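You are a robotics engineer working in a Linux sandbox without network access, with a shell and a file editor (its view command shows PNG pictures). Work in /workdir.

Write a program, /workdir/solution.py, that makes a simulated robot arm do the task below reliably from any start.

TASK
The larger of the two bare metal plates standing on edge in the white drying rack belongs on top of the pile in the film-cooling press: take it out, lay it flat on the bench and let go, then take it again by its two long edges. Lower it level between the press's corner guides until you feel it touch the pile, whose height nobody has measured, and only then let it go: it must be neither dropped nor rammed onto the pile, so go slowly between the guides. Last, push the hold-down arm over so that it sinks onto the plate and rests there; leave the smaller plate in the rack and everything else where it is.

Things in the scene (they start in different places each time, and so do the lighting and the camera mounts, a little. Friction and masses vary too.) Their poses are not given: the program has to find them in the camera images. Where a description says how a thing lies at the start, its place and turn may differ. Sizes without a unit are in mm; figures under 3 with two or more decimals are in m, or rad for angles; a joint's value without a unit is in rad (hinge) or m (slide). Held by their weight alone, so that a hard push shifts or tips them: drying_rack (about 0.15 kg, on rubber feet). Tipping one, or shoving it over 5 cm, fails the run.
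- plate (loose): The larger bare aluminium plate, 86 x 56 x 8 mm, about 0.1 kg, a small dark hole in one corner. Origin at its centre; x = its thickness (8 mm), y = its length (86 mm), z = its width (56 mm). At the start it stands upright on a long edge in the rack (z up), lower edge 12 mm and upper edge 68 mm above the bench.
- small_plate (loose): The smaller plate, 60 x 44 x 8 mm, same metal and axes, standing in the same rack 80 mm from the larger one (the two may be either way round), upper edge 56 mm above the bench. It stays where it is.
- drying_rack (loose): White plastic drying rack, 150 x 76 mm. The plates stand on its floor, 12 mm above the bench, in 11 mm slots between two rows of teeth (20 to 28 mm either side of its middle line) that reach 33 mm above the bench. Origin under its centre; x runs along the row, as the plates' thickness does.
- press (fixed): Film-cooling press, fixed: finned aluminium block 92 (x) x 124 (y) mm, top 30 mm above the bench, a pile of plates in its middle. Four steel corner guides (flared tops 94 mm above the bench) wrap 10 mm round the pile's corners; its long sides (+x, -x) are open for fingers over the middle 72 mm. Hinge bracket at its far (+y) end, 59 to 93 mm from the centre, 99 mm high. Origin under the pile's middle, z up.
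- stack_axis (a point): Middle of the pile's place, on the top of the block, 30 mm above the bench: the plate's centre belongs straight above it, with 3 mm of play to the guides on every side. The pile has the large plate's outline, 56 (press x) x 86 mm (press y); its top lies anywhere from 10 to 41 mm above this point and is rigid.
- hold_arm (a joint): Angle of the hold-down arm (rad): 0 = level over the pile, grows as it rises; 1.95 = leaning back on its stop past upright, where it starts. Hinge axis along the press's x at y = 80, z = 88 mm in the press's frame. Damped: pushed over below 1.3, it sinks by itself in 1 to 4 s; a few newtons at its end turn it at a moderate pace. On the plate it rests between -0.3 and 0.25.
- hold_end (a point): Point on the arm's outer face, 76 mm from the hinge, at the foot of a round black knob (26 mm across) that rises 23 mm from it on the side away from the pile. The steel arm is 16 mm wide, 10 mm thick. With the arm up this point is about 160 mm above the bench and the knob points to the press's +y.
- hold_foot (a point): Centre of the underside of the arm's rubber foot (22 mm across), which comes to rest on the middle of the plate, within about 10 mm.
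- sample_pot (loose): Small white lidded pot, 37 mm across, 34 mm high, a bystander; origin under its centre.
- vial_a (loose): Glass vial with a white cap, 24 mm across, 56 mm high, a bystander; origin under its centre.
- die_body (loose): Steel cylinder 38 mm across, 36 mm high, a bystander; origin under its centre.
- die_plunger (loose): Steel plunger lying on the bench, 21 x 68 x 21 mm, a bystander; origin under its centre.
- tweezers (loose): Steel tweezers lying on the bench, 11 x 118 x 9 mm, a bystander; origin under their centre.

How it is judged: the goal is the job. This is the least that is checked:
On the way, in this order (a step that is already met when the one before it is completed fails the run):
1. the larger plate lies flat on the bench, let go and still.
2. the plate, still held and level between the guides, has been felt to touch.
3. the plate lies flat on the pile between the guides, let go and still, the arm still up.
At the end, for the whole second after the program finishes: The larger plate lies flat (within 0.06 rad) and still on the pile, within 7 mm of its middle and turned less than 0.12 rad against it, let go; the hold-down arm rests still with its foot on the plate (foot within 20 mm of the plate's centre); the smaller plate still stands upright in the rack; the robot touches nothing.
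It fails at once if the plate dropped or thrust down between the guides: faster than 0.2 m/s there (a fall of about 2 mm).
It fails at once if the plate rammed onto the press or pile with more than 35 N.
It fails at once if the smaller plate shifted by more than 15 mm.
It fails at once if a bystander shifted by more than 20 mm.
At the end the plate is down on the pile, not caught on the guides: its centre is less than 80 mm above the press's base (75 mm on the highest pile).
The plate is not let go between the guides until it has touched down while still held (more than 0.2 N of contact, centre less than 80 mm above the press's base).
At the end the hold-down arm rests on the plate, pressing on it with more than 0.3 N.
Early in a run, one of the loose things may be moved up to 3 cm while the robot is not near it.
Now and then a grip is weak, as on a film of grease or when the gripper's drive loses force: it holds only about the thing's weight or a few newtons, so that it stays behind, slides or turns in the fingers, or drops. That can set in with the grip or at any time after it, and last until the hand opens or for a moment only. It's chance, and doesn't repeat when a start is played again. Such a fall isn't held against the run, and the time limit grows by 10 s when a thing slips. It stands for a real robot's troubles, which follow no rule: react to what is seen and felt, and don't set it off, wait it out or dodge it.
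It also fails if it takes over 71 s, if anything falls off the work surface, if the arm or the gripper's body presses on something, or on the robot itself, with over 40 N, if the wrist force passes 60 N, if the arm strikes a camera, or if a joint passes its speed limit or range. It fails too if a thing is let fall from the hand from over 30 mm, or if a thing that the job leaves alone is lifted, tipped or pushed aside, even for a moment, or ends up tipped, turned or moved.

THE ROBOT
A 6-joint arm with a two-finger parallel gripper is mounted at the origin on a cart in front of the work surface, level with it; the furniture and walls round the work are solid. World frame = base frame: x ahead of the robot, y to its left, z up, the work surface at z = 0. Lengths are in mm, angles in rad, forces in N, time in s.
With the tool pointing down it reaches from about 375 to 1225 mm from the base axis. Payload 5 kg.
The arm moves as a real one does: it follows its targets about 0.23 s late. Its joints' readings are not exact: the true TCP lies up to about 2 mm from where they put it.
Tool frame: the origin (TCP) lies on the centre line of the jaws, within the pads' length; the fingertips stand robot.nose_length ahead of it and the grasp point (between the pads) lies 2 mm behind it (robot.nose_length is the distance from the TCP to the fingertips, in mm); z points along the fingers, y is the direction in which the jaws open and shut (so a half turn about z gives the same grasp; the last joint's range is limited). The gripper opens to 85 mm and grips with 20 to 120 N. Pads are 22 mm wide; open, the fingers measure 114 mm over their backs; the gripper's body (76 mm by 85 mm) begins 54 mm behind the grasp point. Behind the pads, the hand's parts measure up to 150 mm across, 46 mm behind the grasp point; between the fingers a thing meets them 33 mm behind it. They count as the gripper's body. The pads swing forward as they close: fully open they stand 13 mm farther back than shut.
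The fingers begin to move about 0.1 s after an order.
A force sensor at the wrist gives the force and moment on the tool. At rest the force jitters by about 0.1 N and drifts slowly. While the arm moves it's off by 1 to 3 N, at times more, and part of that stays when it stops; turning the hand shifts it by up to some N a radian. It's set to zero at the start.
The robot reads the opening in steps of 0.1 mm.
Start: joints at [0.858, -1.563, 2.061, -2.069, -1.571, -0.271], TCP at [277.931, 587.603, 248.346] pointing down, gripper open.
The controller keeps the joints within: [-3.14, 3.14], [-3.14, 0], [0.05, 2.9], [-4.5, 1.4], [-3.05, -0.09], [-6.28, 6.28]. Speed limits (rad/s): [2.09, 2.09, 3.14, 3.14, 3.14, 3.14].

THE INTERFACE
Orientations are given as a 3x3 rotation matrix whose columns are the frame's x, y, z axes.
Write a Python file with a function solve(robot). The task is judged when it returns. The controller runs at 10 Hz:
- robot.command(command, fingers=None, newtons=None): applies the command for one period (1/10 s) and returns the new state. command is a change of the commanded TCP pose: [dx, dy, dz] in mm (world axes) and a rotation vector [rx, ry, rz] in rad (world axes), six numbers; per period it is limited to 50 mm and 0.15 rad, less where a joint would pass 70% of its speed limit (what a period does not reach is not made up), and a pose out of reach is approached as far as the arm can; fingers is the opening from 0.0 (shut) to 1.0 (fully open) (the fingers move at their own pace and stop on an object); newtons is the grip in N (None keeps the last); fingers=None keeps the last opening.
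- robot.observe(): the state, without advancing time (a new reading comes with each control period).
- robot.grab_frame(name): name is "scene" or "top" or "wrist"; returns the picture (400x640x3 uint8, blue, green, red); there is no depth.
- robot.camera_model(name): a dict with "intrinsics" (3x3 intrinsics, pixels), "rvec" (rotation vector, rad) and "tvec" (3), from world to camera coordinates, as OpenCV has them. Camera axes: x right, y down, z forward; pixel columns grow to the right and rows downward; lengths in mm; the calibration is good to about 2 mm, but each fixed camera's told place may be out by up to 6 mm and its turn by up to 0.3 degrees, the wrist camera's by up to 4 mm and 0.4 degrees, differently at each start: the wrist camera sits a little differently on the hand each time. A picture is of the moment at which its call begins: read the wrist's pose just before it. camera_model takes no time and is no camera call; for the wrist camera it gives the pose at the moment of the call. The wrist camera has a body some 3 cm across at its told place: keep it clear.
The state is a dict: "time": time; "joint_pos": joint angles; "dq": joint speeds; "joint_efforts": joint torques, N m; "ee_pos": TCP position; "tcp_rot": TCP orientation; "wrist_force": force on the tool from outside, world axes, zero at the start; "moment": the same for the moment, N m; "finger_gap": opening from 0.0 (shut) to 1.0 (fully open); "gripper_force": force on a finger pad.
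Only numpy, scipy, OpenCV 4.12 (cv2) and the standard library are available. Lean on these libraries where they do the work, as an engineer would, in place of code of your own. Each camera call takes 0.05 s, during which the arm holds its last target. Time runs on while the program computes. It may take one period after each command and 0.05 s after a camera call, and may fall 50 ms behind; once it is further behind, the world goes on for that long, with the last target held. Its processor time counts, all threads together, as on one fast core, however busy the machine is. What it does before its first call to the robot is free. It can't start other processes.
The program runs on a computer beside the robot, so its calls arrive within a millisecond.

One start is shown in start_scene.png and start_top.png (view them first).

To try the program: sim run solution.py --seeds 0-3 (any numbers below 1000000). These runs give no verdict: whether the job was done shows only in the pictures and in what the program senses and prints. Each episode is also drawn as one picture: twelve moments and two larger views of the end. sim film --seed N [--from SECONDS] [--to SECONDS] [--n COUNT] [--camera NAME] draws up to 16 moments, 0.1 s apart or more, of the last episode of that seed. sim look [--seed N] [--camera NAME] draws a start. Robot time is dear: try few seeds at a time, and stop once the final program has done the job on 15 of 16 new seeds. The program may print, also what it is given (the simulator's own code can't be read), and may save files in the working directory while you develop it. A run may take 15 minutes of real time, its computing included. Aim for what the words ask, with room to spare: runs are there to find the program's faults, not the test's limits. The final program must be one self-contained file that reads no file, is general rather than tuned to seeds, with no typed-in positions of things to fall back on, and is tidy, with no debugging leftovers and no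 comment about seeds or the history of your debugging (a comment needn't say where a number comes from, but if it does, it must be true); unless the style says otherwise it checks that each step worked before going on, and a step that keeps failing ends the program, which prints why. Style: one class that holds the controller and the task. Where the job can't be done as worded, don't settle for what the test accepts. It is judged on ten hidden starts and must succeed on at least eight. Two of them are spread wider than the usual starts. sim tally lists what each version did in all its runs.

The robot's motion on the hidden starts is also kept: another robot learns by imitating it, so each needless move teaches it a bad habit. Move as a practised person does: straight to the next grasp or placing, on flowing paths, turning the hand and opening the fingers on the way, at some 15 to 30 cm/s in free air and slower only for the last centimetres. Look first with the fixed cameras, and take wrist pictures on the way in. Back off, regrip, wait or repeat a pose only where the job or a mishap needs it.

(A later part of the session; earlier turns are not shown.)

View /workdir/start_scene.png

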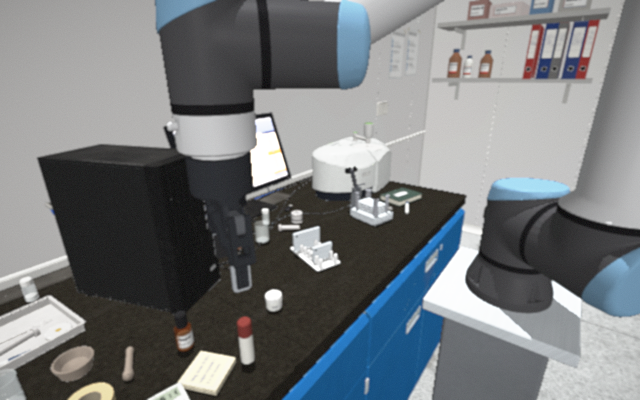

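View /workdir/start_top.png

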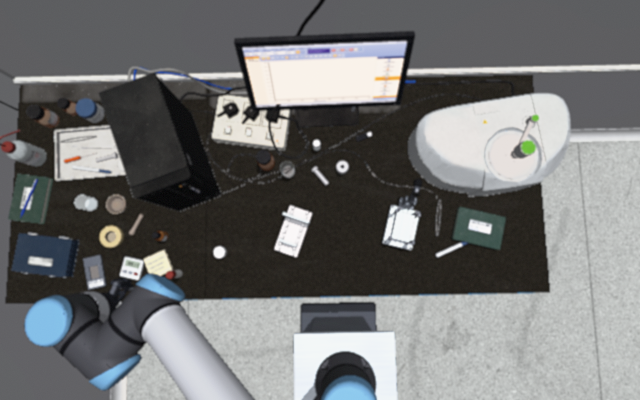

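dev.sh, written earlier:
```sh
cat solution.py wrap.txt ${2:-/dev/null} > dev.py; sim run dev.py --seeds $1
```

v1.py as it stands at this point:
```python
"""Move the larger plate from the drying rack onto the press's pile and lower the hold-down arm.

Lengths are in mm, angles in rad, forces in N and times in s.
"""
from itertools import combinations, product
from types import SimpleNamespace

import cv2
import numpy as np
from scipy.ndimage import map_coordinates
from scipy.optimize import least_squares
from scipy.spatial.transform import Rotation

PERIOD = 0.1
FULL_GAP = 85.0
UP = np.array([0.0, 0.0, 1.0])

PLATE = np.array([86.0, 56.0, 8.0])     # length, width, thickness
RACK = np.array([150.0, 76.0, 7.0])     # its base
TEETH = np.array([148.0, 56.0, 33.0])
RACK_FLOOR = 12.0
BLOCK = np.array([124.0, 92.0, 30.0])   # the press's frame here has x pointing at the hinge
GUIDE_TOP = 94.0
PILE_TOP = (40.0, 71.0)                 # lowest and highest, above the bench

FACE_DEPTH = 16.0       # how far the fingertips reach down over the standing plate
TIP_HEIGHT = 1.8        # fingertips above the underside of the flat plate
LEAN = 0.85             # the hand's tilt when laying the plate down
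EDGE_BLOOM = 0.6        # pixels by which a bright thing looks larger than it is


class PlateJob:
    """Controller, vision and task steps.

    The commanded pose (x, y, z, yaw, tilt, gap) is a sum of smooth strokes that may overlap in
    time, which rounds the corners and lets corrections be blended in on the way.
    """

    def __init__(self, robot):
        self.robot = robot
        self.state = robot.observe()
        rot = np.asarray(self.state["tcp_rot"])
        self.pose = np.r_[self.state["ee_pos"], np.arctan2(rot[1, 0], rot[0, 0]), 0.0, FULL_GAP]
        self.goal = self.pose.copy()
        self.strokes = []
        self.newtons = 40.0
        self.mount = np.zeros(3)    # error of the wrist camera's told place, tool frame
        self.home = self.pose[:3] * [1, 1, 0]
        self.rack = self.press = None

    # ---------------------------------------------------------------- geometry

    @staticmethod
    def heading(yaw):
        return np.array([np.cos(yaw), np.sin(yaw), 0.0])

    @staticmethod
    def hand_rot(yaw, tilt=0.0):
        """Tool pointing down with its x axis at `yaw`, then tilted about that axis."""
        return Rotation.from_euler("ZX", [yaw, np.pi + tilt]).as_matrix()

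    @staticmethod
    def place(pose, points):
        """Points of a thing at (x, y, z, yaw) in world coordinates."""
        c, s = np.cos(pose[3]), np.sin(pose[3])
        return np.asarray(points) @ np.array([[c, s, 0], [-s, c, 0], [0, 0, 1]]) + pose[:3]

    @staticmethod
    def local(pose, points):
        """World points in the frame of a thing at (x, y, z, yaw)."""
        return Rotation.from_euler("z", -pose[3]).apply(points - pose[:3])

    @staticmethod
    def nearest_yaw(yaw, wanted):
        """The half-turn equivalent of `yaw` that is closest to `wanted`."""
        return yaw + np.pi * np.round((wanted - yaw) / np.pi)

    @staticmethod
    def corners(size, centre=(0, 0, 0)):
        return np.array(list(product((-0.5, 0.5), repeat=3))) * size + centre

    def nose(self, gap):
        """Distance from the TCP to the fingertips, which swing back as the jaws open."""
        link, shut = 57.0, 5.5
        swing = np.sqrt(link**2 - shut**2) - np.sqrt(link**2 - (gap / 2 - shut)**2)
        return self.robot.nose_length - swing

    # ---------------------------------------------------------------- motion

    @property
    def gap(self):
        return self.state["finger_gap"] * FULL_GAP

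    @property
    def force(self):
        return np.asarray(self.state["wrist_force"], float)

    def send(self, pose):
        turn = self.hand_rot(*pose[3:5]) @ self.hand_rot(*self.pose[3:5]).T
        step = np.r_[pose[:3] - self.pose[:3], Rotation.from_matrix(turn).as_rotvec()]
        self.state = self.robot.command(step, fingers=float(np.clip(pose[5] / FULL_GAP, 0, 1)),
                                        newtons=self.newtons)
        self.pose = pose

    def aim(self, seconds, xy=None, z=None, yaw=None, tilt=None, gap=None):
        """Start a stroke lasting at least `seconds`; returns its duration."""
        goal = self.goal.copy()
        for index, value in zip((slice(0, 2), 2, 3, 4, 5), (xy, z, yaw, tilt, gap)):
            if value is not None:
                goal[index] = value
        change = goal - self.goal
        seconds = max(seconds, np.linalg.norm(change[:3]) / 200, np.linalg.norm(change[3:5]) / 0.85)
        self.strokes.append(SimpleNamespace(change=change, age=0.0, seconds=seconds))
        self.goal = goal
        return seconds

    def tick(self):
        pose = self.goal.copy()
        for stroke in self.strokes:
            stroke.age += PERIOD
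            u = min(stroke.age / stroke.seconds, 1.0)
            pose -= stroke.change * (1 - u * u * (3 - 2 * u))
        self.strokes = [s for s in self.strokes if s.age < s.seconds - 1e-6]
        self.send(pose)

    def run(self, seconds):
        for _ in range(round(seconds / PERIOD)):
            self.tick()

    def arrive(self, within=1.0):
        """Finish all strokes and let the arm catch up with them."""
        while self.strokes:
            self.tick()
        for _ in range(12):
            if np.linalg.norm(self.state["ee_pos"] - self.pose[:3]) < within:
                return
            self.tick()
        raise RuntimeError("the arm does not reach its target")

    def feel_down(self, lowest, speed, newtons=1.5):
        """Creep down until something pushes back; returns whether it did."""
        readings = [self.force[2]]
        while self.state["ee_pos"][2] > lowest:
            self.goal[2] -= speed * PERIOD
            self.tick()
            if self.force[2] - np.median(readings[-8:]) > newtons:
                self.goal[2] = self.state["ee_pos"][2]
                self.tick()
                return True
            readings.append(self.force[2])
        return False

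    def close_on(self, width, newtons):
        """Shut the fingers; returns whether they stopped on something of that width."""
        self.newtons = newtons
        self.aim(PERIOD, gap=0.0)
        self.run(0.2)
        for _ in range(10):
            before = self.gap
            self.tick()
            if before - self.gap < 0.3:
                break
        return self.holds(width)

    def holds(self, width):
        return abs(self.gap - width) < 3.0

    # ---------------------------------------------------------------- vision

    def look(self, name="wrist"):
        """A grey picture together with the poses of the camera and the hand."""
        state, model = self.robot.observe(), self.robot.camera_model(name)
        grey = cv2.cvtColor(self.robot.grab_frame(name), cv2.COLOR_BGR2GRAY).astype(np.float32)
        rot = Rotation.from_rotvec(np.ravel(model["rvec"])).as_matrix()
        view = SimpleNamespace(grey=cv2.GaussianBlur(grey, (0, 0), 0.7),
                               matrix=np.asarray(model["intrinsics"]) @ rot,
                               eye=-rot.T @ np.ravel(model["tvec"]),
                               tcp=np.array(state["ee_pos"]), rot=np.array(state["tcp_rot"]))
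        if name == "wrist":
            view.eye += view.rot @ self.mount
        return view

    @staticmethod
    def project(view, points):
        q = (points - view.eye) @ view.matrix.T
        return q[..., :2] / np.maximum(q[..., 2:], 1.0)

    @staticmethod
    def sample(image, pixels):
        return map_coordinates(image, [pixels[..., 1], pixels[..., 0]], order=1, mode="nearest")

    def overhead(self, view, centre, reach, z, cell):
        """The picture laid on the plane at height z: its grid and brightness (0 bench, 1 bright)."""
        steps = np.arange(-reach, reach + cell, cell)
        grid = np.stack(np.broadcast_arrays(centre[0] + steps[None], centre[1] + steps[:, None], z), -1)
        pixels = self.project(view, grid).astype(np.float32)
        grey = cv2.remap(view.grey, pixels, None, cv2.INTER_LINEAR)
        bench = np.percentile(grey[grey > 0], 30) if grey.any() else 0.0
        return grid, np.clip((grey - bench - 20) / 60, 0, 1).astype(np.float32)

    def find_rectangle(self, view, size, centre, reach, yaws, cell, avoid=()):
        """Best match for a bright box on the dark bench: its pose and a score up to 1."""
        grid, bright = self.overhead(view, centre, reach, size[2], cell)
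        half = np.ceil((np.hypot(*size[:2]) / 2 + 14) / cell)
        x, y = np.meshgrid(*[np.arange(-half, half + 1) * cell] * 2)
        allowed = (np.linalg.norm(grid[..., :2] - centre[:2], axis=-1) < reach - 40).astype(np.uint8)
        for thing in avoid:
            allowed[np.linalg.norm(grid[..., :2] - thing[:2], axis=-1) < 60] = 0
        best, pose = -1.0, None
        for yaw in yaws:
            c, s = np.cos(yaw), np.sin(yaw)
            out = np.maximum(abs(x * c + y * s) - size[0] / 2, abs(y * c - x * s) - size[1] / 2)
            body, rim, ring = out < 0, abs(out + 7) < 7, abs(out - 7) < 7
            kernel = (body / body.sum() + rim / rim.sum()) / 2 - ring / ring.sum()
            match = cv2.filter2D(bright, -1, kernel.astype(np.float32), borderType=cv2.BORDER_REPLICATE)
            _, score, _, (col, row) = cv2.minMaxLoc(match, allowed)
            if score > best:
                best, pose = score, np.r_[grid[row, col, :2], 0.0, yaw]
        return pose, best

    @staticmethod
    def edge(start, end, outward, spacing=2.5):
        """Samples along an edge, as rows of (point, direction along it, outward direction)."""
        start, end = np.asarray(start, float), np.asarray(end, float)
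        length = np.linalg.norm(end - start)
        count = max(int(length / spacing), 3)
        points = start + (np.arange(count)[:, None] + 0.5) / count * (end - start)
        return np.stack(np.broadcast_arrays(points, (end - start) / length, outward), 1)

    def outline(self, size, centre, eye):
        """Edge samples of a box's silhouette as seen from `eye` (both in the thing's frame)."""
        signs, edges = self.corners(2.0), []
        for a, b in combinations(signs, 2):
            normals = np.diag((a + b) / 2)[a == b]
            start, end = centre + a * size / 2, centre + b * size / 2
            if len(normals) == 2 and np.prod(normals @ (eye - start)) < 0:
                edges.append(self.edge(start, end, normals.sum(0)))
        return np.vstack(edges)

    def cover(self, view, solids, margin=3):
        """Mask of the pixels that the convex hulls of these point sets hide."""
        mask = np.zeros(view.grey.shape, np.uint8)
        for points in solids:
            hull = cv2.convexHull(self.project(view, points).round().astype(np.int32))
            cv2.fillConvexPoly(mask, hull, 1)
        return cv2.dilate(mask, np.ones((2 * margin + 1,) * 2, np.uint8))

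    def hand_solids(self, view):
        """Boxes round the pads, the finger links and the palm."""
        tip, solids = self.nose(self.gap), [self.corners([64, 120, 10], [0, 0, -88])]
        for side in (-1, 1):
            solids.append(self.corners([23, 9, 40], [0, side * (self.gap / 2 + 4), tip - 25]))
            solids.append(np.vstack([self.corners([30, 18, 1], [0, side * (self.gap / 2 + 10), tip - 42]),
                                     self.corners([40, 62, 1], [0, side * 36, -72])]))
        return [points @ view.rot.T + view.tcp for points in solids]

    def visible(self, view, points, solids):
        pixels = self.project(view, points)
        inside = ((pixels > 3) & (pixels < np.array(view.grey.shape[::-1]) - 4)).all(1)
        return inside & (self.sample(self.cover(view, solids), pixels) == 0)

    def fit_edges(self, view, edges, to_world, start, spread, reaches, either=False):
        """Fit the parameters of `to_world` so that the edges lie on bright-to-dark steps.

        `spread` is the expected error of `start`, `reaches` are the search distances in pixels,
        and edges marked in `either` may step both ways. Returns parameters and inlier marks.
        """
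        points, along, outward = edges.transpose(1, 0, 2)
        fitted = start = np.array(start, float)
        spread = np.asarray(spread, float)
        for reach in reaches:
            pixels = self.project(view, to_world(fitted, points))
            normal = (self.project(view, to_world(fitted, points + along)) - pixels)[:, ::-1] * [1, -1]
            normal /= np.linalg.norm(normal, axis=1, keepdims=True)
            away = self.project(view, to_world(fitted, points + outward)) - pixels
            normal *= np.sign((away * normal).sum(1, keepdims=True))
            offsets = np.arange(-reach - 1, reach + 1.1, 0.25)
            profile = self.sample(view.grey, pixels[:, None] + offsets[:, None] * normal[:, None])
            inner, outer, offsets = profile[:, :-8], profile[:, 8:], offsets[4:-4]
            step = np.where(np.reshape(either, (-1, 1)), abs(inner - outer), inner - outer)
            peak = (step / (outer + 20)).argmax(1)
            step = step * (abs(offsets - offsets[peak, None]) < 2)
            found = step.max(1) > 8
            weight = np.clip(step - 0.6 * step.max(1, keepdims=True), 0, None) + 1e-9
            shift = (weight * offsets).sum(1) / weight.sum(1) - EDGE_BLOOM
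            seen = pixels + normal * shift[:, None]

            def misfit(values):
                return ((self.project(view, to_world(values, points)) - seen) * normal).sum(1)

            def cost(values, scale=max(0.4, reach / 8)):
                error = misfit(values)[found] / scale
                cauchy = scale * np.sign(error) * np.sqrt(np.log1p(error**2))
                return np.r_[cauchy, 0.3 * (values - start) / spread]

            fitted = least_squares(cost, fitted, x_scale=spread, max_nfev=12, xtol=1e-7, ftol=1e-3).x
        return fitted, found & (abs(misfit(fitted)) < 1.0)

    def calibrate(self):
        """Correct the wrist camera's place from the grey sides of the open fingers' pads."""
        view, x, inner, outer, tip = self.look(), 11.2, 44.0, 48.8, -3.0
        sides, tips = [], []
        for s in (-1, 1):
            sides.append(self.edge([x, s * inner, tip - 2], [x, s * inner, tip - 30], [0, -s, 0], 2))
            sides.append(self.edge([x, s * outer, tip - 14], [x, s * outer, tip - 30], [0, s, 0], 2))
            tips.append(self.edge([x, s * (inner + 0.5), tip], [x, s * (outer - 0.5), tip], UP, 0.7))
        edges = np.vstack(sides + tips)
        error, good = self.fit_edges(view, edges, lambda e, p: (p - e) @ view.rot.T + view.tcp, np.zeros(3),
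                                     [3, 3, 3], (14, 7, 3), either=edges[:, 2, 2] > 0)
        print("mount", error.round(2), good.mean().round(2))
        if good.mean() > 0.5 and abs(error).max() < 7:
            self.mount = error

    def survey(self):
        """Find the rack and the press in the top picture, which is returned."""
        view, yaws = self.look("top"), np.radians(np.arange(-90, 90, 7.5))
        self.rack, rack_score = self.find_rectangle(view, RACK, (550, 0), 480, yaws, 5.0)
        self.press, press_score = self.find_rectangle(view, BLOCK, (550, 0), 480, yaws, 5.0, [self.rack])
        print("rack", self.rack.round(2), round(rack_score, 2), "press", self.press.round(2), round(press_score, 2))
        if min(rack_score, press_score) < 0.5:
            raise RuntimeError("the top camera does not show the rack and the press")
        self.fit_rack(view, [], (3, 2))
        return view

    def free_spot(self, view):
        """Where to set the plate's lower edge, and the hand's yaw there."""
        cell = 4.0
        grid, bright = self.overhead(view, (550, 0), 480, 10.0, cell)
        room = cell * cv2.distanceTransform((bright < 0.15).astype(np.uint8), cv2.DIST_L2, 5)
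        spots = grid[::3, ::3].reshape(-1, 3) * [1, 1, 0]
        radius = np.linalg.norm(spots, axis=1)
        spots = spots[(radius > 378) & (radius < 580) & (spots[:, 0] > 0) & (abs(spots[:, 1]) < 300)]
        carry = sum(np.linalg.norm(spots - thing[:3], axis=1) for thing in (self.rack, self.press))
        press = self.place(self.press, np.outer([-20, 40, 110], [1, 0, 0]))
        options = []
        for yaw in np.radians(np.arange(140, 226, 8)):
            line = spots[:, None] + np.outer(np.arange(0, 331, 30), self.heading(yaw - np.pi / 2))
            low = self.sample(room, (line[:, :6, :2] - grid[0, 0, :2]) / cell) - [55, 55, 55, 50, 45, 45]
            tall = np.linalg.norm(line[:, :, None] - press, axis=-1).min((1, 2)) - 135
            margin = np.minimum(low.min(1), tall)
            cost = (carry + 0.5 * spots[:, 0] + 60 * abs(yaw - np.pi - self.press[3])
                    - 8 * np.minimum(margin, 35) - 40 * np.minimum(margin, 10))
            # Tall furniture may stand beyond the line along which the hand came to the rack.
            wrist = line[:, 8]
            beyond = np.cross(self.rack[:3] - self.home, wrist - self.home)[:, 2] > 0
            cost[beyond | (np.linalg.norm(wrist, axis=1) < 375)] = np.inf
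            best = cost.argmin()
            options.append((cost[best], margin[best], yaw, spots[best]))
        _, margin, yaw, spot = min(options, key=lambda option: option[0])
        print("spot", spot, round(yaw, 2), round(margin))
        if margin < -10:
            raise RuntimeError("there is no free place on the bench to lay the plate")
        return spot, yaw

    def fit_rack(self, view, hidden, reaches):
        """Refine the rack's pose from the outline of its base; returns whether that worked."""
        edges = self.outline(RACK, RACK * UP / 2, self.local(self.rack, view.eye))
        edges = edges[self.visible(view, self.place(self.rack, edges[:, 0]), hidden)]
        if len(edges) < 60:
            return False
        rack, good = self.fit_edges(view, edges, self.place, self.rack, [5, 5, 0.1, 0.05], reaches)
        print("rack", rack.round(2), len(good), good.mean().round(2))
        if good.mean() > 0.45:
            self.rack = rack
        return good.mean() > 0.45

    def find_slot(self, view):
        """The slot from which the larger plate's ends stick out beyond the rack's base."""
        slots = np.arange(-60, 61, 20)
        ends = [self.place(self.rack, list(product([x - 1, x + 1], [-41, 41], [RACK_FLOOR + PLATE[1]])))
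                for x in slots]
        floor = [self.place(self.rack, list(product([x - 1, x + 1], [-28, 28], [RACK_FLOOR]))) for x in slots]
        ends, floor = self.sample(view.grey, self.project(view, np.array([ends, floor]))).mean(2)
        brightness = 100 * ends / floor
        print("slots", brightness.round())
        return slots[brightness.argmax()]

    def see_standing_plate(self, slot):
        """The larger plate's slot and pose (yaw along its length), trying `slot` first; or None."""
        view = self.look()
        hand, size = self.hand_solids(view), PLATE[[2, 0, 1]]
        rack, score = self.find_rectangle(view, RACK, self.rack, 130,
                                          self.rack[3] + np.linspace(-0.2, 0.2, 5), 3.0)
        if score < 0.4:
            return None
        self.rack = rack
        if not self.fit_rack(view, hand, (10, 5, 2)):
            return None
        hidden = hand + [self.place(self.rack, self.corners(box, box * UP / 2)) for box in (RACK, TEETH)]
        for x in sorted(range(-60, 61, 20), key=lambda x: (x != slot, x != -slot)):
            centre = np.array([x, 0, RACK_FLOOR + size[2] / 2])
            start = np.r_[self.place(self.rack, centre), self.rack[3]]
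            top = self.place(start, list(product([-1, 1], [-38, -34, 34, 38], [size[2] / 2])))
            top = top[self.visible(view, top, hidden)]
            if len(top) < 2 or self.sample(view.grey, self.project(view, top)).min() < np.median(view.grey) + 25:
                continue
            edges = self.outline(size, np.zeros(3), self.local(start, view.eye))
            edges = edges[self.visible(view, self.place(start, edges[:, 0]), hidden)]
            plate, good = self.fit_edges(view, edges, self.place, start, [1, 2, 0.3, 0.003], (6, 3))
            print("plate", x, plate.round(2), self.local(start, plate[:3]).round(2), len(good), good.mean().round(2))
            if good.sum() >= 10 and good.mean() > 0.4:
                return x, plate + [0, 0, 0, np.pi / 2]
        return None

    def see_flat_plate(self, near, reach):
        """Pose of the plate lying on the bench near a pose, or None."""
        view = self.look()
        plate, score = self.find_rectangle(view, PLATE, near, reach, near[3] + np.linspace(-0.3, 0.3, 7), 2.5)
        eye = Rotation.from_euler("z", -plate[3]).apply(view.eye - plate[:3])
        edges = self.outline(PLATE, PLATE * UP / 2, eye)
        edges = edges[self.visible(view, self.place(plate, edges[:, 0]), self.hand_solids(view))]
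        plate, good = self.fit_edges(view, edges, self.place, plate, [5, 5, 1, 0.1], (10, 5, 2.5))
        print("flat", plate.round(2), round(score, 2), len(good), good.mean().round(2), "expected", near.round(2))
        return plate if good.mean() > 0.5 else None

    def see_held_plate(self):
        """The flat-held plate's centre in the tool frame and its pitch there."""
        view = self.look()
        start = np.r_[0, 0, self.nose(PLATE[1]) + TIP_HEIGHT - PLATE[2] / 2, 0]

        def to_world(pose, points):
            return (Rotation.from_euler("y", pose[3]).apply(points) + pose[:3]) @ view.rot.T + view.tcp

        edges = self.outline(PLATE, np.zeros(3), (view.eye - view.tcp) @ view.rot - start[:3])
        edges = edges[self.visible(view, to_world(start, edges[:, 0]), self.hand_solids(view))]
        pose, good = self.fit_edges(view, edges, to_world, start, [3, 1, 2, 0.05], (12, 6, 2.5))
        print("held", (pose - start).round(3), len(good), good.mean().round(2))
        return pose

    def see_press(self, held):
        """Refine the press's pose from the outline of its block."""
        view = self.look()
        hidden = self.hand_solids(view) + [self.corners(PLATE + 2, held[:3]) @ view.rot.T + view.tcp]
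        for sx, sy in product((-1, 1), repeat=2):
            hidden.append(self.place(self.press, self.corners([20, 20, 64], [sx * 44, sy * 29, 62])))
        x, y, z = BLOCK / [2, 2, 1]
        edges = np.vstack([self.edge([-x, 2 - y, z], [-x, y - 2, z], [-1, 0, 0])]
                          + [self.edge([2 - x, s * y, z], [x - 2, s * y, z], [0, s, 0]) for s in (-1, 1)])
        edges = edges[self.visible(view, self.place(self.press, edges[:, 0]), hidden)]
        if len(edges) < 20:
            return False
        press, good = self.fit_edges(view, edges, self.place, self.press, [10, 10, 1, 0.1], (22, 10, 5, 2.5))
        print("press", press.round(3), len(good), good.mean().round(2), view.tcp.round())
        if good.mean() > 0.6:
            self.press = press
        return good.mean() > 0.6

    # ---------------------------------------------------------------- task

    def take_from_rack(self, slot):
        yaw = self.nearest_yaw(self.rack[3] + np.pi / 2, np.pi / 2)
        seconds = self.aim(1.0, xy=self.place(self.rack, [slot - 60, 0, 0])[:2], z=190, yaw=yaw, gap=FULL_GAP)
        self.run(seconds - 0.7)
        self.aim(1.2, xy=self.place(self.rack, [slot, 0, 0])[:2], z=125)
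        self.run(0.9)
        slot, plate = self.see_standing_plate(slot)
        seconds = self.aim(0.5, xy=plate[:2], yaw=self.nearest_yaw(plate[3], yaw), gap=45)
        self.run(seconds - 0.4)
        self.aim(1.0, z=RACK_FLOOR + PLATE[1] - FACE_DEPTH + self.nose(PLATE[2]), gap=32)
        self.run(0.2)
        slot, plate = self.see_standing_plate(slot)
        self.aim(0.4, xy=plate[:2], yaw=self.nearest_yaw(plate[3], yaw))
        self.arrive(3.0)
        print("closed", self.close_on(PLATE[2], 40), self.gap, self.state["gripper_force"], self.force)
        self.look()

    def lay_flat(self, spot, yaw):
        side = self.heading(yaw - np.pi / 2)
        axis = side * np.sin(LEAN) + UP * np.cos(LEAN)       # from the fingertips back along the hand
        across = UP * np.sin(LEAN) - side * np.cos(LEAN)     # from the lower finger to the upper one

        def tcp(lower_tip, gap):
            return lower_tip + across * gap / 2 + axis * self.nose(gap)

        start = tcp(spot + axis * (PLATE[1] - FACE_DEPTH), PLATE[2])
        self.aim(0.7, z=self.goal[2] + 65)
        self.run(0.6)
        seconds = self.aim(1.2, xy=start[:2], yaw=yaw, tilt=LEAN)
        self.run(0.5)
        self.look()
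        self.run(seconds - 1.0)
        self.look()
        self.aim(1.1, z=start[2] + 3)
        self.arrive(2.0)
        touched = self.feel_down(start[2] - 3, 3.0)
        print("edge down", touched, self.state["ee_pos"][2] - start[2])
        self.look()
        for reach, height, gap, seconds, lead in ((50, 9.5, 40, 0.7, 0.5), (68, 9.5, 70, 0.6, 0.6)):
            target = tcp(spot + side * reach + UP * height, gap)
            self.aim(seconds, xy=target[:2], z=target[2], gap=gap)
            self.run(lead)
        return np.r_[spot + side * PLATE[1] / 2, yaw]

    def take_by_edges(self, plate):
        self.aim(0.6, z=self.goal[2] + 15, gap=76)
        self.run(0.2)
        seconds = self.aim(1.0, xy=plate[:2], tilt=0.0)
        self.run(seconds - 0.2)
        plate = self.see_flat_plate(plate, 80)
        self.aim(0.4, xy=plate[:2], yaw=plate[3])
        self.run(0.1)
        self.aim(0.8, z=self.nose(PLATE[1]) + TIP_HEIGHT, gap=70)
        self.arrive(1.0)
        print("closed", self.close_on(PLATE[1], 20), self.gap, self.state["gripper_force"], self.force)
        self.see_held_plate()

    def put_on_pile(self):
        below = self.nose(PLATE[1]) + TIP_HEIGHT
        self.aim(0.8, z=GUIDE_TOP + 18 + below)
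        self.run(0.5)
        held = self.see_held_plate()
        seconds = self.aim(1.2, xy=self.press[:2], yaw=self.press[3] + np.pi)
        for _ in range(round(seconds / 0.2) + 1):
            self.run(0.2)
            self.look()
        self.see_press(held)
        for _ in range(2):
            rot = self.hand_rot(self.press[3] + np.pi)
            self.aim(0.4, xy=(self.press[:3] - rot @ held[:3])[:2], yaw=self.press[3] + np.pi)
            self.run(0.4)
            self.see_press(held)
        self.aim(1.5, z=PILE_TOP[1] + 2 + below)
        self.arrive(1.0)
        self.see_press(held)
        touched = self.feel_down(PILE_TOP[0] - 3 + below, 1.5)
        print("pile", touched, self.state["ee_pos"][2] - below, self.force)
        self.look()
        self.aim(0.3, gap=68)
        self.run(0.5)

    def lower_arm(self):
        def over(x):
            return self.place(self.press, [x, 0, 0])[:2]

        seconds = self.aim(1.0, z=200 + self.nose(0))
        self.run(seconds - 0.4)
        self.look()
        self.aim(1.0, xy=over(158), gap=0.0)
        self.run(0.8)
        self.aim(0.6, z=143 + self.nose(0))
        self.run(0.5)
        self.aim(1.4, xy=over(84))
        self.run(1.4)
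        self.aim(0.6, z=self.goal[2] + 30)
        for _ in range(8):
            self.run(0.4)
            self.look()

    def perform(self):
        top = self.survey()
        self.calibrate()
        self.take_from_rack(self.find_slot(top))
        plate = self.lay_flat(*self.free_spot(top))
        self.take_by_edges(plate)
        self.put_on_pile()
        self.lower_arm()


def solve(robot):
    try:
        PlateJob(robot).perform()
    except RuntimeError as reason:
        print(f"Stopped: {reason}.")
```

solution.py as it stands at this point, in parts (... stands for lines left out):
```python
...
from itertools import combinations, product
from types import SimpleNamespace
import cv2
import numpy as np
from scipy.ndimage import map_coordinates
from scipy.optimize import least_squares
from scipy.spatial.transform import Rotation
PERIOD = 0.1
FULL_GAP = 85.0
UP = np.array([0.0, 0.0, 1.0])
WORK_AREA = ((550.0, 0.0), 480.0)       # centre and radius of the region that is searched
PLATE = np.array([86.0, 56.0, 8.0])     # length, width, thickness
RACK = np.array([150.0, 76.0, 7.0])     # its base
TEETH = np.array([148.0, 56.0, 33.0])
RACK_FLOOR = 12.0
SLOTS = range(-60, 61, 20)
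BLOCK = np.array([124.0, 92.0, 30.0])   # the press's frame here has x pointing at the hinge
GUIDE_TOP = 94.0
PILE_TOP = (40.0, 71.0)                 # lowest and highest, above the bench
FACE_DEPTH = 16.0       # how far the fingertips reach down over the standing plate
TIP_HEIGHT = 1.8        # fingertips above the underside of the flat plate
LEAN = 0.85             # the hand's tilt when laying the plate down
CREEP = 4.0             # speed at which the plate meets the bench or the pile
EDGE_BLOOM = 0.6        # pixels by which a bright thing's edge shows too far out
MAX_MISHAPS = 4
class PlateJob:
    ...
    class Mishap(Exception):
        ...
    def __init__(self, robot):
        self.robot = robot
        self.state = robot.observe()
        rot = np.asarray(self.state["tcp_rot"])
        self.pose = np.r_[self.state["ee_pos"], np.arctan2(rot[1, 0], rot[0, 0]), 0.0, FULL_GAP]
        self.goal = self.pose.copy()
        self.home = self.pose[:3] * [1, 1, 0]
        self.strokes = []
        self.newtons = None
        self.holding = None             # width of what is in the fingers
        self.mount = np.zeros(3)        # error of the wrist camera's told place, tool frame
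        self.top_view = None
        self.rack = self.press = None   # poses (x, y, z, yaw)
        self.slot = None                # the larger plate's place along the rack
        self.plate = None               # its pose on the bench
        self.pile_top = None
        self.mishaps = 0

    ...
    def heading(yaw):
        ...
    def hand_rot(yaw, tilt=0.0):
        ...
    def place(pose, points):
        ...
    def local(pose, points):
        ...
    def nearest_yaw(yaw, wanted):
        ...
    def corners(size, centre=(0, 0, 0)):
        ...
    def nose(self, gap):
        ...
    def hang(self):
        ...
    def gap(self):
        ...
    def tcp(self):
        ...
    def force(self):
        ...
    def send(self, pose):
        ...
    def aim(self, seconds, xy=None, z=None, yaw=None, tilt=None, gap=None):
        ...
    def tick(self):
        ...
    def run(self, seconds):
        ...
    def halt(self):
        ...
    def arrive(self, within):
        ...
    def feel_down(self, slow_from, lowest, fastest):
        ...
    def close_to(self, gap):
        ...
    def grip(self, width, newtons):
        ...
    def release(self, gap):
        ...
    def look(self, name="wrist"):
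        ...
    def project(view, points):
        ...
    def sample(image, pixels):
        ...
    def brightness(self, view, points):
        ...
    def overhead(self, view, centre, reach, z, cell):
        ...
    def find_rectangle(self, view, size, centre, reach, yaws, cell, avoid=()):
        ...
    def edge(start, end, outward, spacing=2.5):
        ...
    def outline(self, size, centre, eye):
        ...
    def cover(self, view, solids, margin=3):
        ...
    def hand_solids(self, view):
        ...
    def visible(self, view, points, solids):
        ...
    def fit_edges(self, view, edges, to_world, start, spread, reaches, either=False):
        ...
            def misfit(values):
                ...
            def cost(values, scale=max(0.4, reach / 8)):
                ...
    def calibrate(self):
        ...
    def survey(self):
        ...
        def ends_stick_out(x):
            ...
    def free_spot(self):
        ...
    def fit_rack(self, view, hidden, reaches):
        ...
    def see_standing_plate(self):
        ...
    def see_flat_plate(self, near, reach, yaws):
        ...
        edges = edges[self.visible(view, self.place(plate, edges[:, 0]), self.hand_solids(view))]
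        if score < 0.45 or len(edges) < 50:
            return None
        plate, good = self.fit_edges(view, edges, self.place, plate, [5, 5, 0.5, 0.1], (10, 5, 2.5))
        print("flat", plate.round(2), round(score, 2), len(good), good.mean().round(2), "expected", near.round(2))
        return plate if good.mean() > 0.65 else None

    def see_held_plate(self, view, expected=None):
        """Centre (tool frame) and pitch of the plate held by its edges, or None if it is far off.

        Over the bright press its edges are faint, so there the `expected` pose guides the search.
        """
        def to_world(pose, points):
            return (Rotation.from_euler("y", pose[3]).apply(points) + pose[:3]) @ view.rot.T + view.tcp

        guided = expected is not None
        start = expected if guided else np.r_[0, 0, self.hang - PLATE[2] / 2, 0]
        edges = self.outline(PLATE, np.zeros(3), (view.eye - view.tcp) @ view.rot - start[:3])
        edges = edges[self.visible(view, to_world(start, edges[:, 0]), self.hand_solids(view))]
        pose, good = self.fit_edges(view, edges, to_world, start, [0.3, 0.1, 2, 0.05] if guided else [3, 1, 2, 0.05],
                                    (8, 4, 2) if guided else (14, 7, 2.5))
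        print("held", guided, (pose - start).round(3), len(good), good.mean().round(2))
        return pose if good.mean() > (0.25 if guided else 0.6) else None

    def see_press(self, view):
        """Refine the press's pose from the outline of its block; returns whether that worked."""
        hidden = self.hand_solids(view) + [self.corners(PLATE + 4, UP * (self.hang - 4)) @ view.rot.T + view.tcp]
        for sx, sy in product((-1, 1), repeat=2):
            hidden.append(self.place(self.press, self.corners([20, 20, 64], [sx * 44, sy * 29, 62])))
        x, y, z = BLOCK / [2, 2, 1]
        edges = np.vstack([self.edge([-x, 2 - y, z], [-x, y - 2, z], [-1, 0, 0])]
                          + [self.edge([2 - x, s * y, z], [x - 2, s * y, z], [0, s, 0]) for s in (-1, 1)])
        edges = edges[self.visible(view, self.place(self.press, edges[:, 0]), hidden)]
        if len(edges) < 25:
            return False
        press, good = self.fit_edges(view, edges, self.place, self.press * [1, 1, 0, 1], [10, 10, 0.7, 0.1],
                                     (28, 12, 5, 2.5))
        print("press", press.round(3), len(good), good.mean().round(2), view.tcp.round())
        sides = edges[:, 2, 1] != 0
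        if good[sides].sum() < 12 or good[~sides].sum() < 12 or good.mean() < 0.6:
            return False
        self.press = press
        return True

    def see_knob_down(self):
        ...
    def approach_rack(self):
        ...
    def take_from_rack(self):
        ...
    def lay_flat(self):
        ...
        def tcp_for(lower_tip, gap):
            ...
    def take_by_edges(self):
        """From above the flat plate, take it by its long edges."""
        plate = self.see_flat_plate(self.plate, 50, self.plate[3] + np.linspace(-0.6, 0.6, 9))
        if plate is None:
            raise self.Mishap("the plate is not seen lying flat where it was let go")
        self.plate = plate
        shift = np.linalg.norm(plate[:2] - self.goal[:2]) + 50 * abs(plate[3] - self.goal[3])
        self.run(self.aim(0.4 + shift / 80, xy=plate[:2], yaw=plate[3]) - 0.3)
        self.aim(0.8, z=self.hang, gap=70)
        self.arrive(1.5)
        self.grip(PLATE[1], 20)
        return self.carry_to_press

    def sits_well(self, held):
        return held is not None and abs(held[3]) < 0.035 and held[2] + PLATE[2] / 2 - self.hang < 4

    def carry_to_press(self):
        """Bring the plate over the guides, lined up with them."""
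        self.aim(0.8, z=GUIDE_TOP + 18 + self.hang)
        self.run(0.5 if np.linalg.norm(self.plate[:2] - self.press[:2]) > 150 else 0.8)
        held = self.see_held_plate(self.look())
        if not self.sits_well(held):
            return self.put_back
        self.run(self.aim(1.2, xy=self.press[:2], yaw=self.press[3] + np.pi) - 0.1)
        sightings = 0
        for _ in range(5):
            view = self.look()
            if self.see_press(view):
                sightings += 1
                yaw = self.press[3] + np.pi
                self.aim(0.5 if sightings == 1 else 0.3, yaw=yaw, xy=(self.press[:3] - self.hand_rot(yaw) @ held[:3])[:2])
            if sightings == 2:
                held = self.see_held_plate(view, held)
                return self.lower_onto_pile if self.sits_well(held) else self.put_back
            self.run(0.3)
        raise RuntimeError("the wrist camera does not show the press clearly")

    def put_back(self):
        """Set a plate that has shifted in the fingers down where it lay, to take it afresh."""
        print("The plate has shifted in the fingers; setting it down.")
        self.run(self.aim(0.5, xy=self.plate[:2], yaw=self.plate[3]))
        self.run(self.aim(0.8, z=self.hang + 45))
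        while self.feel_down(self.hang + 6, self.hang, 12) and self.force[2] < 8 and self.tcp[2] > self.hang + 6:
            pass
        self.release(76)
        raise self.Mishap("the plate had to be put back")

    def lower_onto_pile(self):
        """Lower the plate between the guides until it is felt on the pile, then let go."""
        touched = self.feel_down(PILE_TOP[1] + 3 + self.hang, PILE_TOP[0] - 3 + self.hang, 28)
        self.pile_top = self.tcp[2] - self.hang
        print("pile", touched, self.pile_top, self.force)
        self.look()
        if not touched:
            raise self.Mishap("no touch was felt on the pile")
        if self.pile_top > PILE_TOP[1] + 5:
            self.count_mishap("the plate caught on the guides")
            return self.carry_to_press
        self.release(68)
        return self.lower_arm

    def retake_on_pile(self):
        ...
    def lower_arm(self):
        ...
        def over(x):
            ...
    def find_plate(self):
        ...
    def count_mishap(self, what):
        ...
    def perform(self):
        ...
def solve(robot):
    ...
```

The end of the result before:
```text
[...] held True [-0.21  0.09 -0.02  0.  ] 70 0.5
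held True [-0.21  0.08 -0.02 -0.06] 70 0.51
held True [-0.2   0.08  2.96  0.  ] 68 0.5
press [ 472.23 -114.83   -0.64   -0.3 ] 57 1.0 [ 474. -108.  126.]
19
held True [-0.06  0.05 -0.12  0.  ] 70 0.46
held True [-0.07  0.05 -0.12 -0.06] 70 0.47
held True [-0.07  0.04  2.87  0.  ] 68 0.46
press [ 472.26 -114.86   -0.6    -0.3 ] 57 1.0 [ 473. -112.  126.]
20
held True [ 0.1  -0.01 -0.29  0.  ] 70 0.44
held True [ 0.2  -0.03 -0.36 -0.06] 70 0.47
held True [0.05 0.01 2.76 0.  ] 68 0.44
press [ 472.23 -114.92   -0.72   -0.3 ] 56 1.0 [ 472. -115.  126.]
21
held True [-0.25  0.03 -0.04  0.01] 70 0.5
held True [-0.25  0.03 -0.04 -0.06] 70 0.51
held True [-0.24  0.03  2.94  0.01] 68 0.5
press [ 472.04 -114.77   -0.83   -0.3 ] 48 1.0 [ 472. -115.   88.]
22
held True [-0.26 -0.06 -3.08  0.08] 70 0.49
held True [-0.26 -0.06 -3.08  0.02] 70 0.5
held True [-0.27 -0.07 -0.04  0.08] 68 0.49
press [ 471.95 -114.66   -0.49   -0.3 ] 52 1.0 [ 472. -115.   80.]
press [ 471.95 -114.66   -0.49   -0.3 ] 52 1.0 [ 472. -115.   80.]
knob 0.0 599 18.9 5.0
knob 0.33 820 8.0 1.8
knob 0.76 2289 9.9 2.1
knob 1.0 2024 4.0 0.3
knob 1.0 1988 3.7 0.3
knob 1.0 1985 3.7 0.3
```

```bash
cd /workdir; python3 - <<'E'
s=open('solution.py').read()
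def cut(a,b,new):
    global s
    i=s.index(a);j=s.index(b,i) if b else len(s);s=s[:i]+new+s[j:]
cut('    def see_held_plate','    def see_press','''    def see_held_plate(self):
        """Centre (tool frame) of the plate held by its edges, or None if it has slid or turned."""
        view, start = self.look(), np.r_[0, 0, self.hang - PLATE[2] / 2, 0]

        def to_world(pose, points):
            return (Rotation.from_euler("y", pose[3]).apply(points) + pose[:3]) @ view.rot.T + view.tcp

        edges = self.outline(PLATE, np.zeros(3), (view.eye - view.tcp) @ view.rot - start[:3])
        edges = edges[self.visible(view, to_world(start, edges[:, 0]), self.hand_solids(view))]
        pose, good = self.fit_edges(view, edges, to_world, start, [3, 1, 2, 0.05], (14, 7, 2.5))
        print("held", (pose - start).round(3), len(good), good.mean().round(2))
        if good.mean() < 0.6 or abs(pose[3]) > 0.035 or pose[2] - start[2] > 4:
            return None
        return pose[:3]

''')
cut('    def sits_well','    def carry_to_press','')
s=s.replace('''    def see_press(self, view):
        """Refine the press's pose from the outline of its block; returns whether that worked."""
''','''    def see_press(self):
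        """Refine the press's pose from the outline of its block; returns whether that worked."""
        view = self.look()
''')
cut('        held = self.see_held_plate(self.look())','    def put_back','''        self.held = self.see_held_plate()
        if self.held is None:
            return self.put_back
        self.run(self.aim(1.2, xy=self.press[:2], yaw=self.press[3] + np.pi) - 0.1)
        return self.line_up

    def line_up(self):
        """Centre the plate over the guides; both are measured with the same camera."""
        sightings = 0
        for _ in range(5):
            if self.see_press():
                sightings += 1
                yaw = self.press[3] + np.pi
                self.aim(0.5 / sightings, xy=(self.press[:3] - self.hand_rot(yaw) @ self.held)[:2], yaw=yaw)
            if sightings == 2:
                return self.lower_onto_pile
            self.run(0.3)
        raise RuntimeError("the wrist camera does not show the press clearly")

''')
s=s.replace('"""Bring the plate over the guides, lined up with them."""','"""Lift the plate, check how it sits in the fingers and bring it over the guides."""')
s=s.replace('''            return self.carry_to_press
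        self.release(68)''','''            self.aim(0.5, z=GUIDE_TOP + 18 + self.hang)
            self.arrive(2.0)
            return self.line_up
        self.release(68)''')
s=s.replace("PILE_TOP[1] + 3 + self.hang","PILE_TOP[1] + 4 + self.hang")
s=s.replace("        self.pile_top = None\n","        self.held = None                # its centre in the tool frame\n        self.pile_top = None\n")
open('solution.py','w').write(s)
E
bash dev.sh 1,2,111,143
```

```text
seed 1: ran (47.7 s, 0.05 s of it while the program computed)
  peaks (forces smoothed over 0.04 s; joint_speed as a share of its limit): {'wrist_N': 14.43, 'joint_speed': 0.39}
  printed:
    LOG r_42001
    rack [540.   170.     0.    -0.79] 0.71 press [520.   -65.     0.     0.26] 0.73
    rack [539.32 171.95  -0.02  -0.81] 186 1.0
    mount [0.68 1.98 0.97] 0.91
    rack [541.44 162.19  -0.49  -0.82] 186 0.65
    plate -40 [515.22 192.08  39.04  -0.82] [ 0.25  1.21 -0.46] 42 0.71
    rack [541.23 162.49  -0.42  -0.82] 186 0.69
    plate -40 [514.75 192.24  38.9   -0.81] [ 0.18  0.96 -0.68] 42 0.9
    grip 6.8 43.2 [-1.65  -0.34   5.901]
    spot [406.  72.   0.] 3.42 34
    edge down -0.5739456278506836
    flat [399.86  98.49  -2.88   3.42] 0.95 118 1.0 expected [398.28  98.92   0.     3.42]
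    grip 55.1 19.9 [-3.038  1.873 11.365]
    held [ 0.504  0.041  1.878 -0.004] 72 0.99
    press [525.835 -74.049  -1.597   0.259] 64 0.98 [497. -33. 127.]
    press [526.318 -73.67   -1.526   0.258] 65 0.97 [519. -63. 126.]
    pile True 51.118094444725216 [-0.185  1.172  0.183]
    knob 0.0 0 0 0
    knob 0.0 0 0 0
    knob 0.0 20 20.3 18.6
    knob 0.0 0 0 0
    knob 0.0 0 0 0
    knob 0.0 0 0 0
    knob 0.0 0 0 0
    knob 0.0 0 0 0
    knob 0.0 0 0 0
    knob 0.0 0 0 0
    knob 0.0 0 0 0
    knob 0.0 0 0 0
    knob 0.0 0 0 0
    knob 0.0 0 0 0
    knob 0.0 0 0 0
    knob 0.0 0 0 0
    knob 0.0 0 0 0
    knob 0.0 0 0 0
    knob 0.0 0 0 0
    knob 0.0 0 0 0
    knob 0.0 0 0 0
    knob 0.0 0 0 0
    knob 0.0 0 0 0
    knob 0.0 0 0 0
    knob 0.0 0 0 0
    knob 0.0 0 0 0
    knob 0.0 0 0 0
    knob 0.0 0 0 0
    knob 0.0 0 0 0
    knob 0.0 0 0 0
    knob 0.0 0 0 0
    knob 0.0 0 0 0
    knob 0.0 0 0 0
    knob 0.0 0 0 0
    knob 0.0 0 0 0
    knob 0.0 0 0 0
    Stopped: the hold-down arm does not come to rest on the plate.
seed 2: ran (44.4 s, 0.05 s of it while the program computed)
  peaks (forces smoothed over 0.04 s; joint_speed as a share of its limit): {'wrist_N': 15.2, 'joint_speed': 0.39}
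  printed:
    LOG r_53801
    rack [540.   260.     0.     0.13] 0.72 press [ 475.   -170.      0.     -0.26] 0.71
    rack [539.97 260.89  -0.01   0.12] 186 0.98
    mount [ 2.28 -1.05 -1.4 ] 1.0
    rack [534.61 256.32   0.07   0.11] 186 0.76
    plate 40 [574.48 260.57  39.74   0.12] [ 0.09 -0.12 -0.32] 42 0.86
    rack [534.3  256.48   0.22   0.11] 186 0.78
    plate 40 [574.12 260.67  40.11   0.12] [ 0.04 -0.14 -0.11] 42 0.83
    grip 6.8 43.2 [-1.112 -0.298  4.327]
    spot [394.   0.   0.] 3.0 36
    edge down -0.9409107387388858
    flat [399.22  28.03  -1.37   2.99] 0.94 118 1.0 expected [397.9   27.73   0.     3.  ]
    grip 55.1 19.7 [-2.857  1.079 11.987]
    held [0.247 0.453 0.501 0.001] 70 1.0
    press [ 472.249 -175.767    0.407   -0.26 ] 56 0.84 [ 461. -131.  127.]
    press [ 473.129 -175.26     0.004   -0.26 ] 65 0.95 [ 473. -167.  127.]
    pile True 59.40683939194156 [0.203 0.265 2.06 ]
    knob 0.01 859 14.4 3.8
    knob 0.47 872 5.7 2.4
    knob 0.76 2367 9.4 3.0
    knob 1.0 2498 5.5 1.7
    knob 0.66 1470 2.1 -0.4
    knob 0.67 1476 2.1 -0.4
    knob 0.68 1487 2.0 -0.5
    knob 0.66 1474 2.1 -0.5
    knob 0.68 1485 2.1 -0.5
    knob 0.67 1479 2.1 -0.5
    knob 0.67 1482 2.1 -0.4
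    knob 0.68 1489 2.1 -0.5
    knob 0.67 1476 2.1 -0.5
    knob 0.67 1480 2.1 -0.5
    knob 0.68 1483 2.1 -0.5
    knob 0.67 1481 2.1 -0.4
    knob 0.67 1477 2.1 -0.4
    knob 0.66 1470 2.1 -0.5
    knob 0.67 1470 2.0 -0.5
    knob 0.67 1476 2.1 -0.5
    knob 0.65 1451 2.1 -0.5
    knob 0.67 1471 2.1 -0.4
    knob 0.68 1477 2.1 -0.5
    knob 0.67 1477 2.0 -0.4
    knob 0.67 1476 2.0 -0.4
    knob 0.68 1478 2.0 -0.5
    knob 0.67 1482 2.0 -0.5
    knob 0.67 1469 2.0 -0.5
    knob 0.67 1473 2.1 -0.4
    knob 0.68 1476 2.0 -0.5
    knob 0.66 1461 2.1 -0.5
    knob 0.67 1481 2.1 -0.4
    knob 0.67 1479 2.0 -0.5
    knob 0.67 1474 2.0 -0.5
    knob 0.67 1473 2.0 -0.5
    knob 0.66 1462 2.0 -0.5
    Stopped: the hold-down arm does not come to rest on the plate.
seed 111: ran (43.5 s, 0.05 s of it while the program computed)
  peaks (forces smoothed over 0.04 s; joint_speed as a share of its limit): {'wrist_N': 13.51, 'joint_speed': 0.38}
  printed:
    LOG r_61713
    rack [450. 265.   0.   0.] 0.72 press [ 545.   -250.      0.      0.13] 0.63
    rack [450.53 266.86  -0.01  -0.07] 186 1.0
    mount [ 0.23 -1.37  0.88] 0.91
    rack [449.65 270.77  -0.22  -0.08] 186 0.58
    plate 40 [490.25 267.61  39.05  -0.07] [ 0.73 -0.09 -0.73] 45 0.76
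    rack [449.7  270.84  -0.21  -0.08] 186 0.61
    plate 40 [489.78 267.53  38.96  -0.06] [ 0.22 -0.3  -0.82] 47 0.98
    grip 6.8 43.0 [-1.62  -0.572  5.83 ]
    spot [430. -12.   0.] 3.28 44
    edge down -0.5595115108328272
    flat [427.39  15.08  -2.69   3.28] 0.9 118 1.0 expected [426.1   15.73   0.     3.28]
    grip 55.1 19.9 [-2.999  0.766 11.18 ]
    held [-0.114  0.076  2.126  0.001] 70 1.0
    press [ 548.499 -247.719   -1.394    0.089] 63 1.0 [ 533. -221.  127.]
    press [ 549.03  -247.626   -0.975    0.087] 57 1.0 [ 544. -247.  126.]
    pile True 64.2242434021906 [-0.683  0.044 -0.573]
    knob 0.0 0 0 0
    knob 0.0 0 0 0
    knob 0.0 2 22.0 11.2
    knob 0.0 0 0 0
    knob 0.0 0 0 0
    knob 0.0 0 0 0
    knob 0.0 0 0 0
    knob 0.0 0 0 0
    knob 0.0 0 0 0
    knob 0.0 0 0 0
    knob 0.0 0 0 0
    knob 0.0 0 0 0
    knob 0.0 0 0 0
    knob 0.0 0 0 0
    knob 0.0 0 0 0
    knob 0.0 0 0 0
    knob 0.0 0 0 0
    knob 0.0 0 0 0
    knob 0.0 0 0 0
    knob 0.0 0 0 0
    knob 0.0 0 0 0
    knob 0.0 0 0 0
    knob 0.0 0 0 0
    knob 0.0 0 0 0
    knob 0.0 0 0 0
    knob 0.0 0 0 0
    knob 0.0 0 0 0
    knob 0.0 0 0 0
    knob 0.0 0 0 0
    knob 0.0 0 0 0
    knob 0.0 0 0 0
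    knob 0.0 0 0 0
    knob 0.0 0 0 0
    knob 0.0 0 0 0
    knob 0.0 0 0 0
    knob 0.0 0 0 0
    Stopped: the hold-down arm does not come to rest on the plate.
seed 143: ran (29.95 s)
  peaks (forces smoothed over 0.04 s; joint_speed as a share of its limit): {'wrist_N': 13.74, 'joint_speed': 0.43}
  printed:
    LOG r_47648
    rack [505.    90.     0.    -0.79] 0.68 press [515.   -65.     0.     0.13] 0.71
    rack [503.59  92.5    0.    -0.85] 186 0.99
    mount [-0.11 -1.17 -3.11] 1.0
    rack [502.54  87.76  -0.34  -0.86] 186 0.83
    plate -40 [478.13 119.07  38.97  -0.85] [ 0.35  2.1  -0.69] 43 1.0
    rack [502.25  88.2   -0.17  -0.85] 176 0.77
    plate -40 [477.69 119.62  39.11  -0.85] [ 0.18  2.18 -0.72] 42 1.0
    grip 6.8 43.1 [-1.698 -0.53   6.75 ]
    spot [382.  36.   0.] 3.56 14
    edge down -0.559404833803967
    flat [371.67  61.79  -1.61   3.56] 0.96 118 1.0 expected [370.61  61.58   0.     3.56]
    grip 55.1 19.7 [-3.307  0.467 12.239]
    held [ 0.281  0.09   0.934 -0.011] 62 0.98
    press [516.083 -67.451   0.449   0.08 ] 56 0.93 [488. -40. 127.]
    press [517.175 -65.604  -0.575   0.082] 62 0.98 [512. -63. 126.]
    pile True 62.59527258494876 [ 0.043 -0.1    2.018]
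    knob 0.0 824 14.6 3.6
    knob 0.43 808 5.7 2.2
    knob 0.71 2261 9.8 2.8
    knob 1.0 2517 6.0 1.6
    knob 1.0 1911 2.1 1.0
    knob 1.0 1915 2.1 1.0
    Done: the plate is on the pile and the arm rests on it.
seed 1 drawn, picture: /workdir/pics/film_26_1.png
seed 2 drawn, picture: /workdir/pics/film_26_2.png
seed 111 drawn, picture: /workdir/pics/film_26_111.png
seed 143 drawn, picture: /workdir/pics/film_26_143.png
4 run
```

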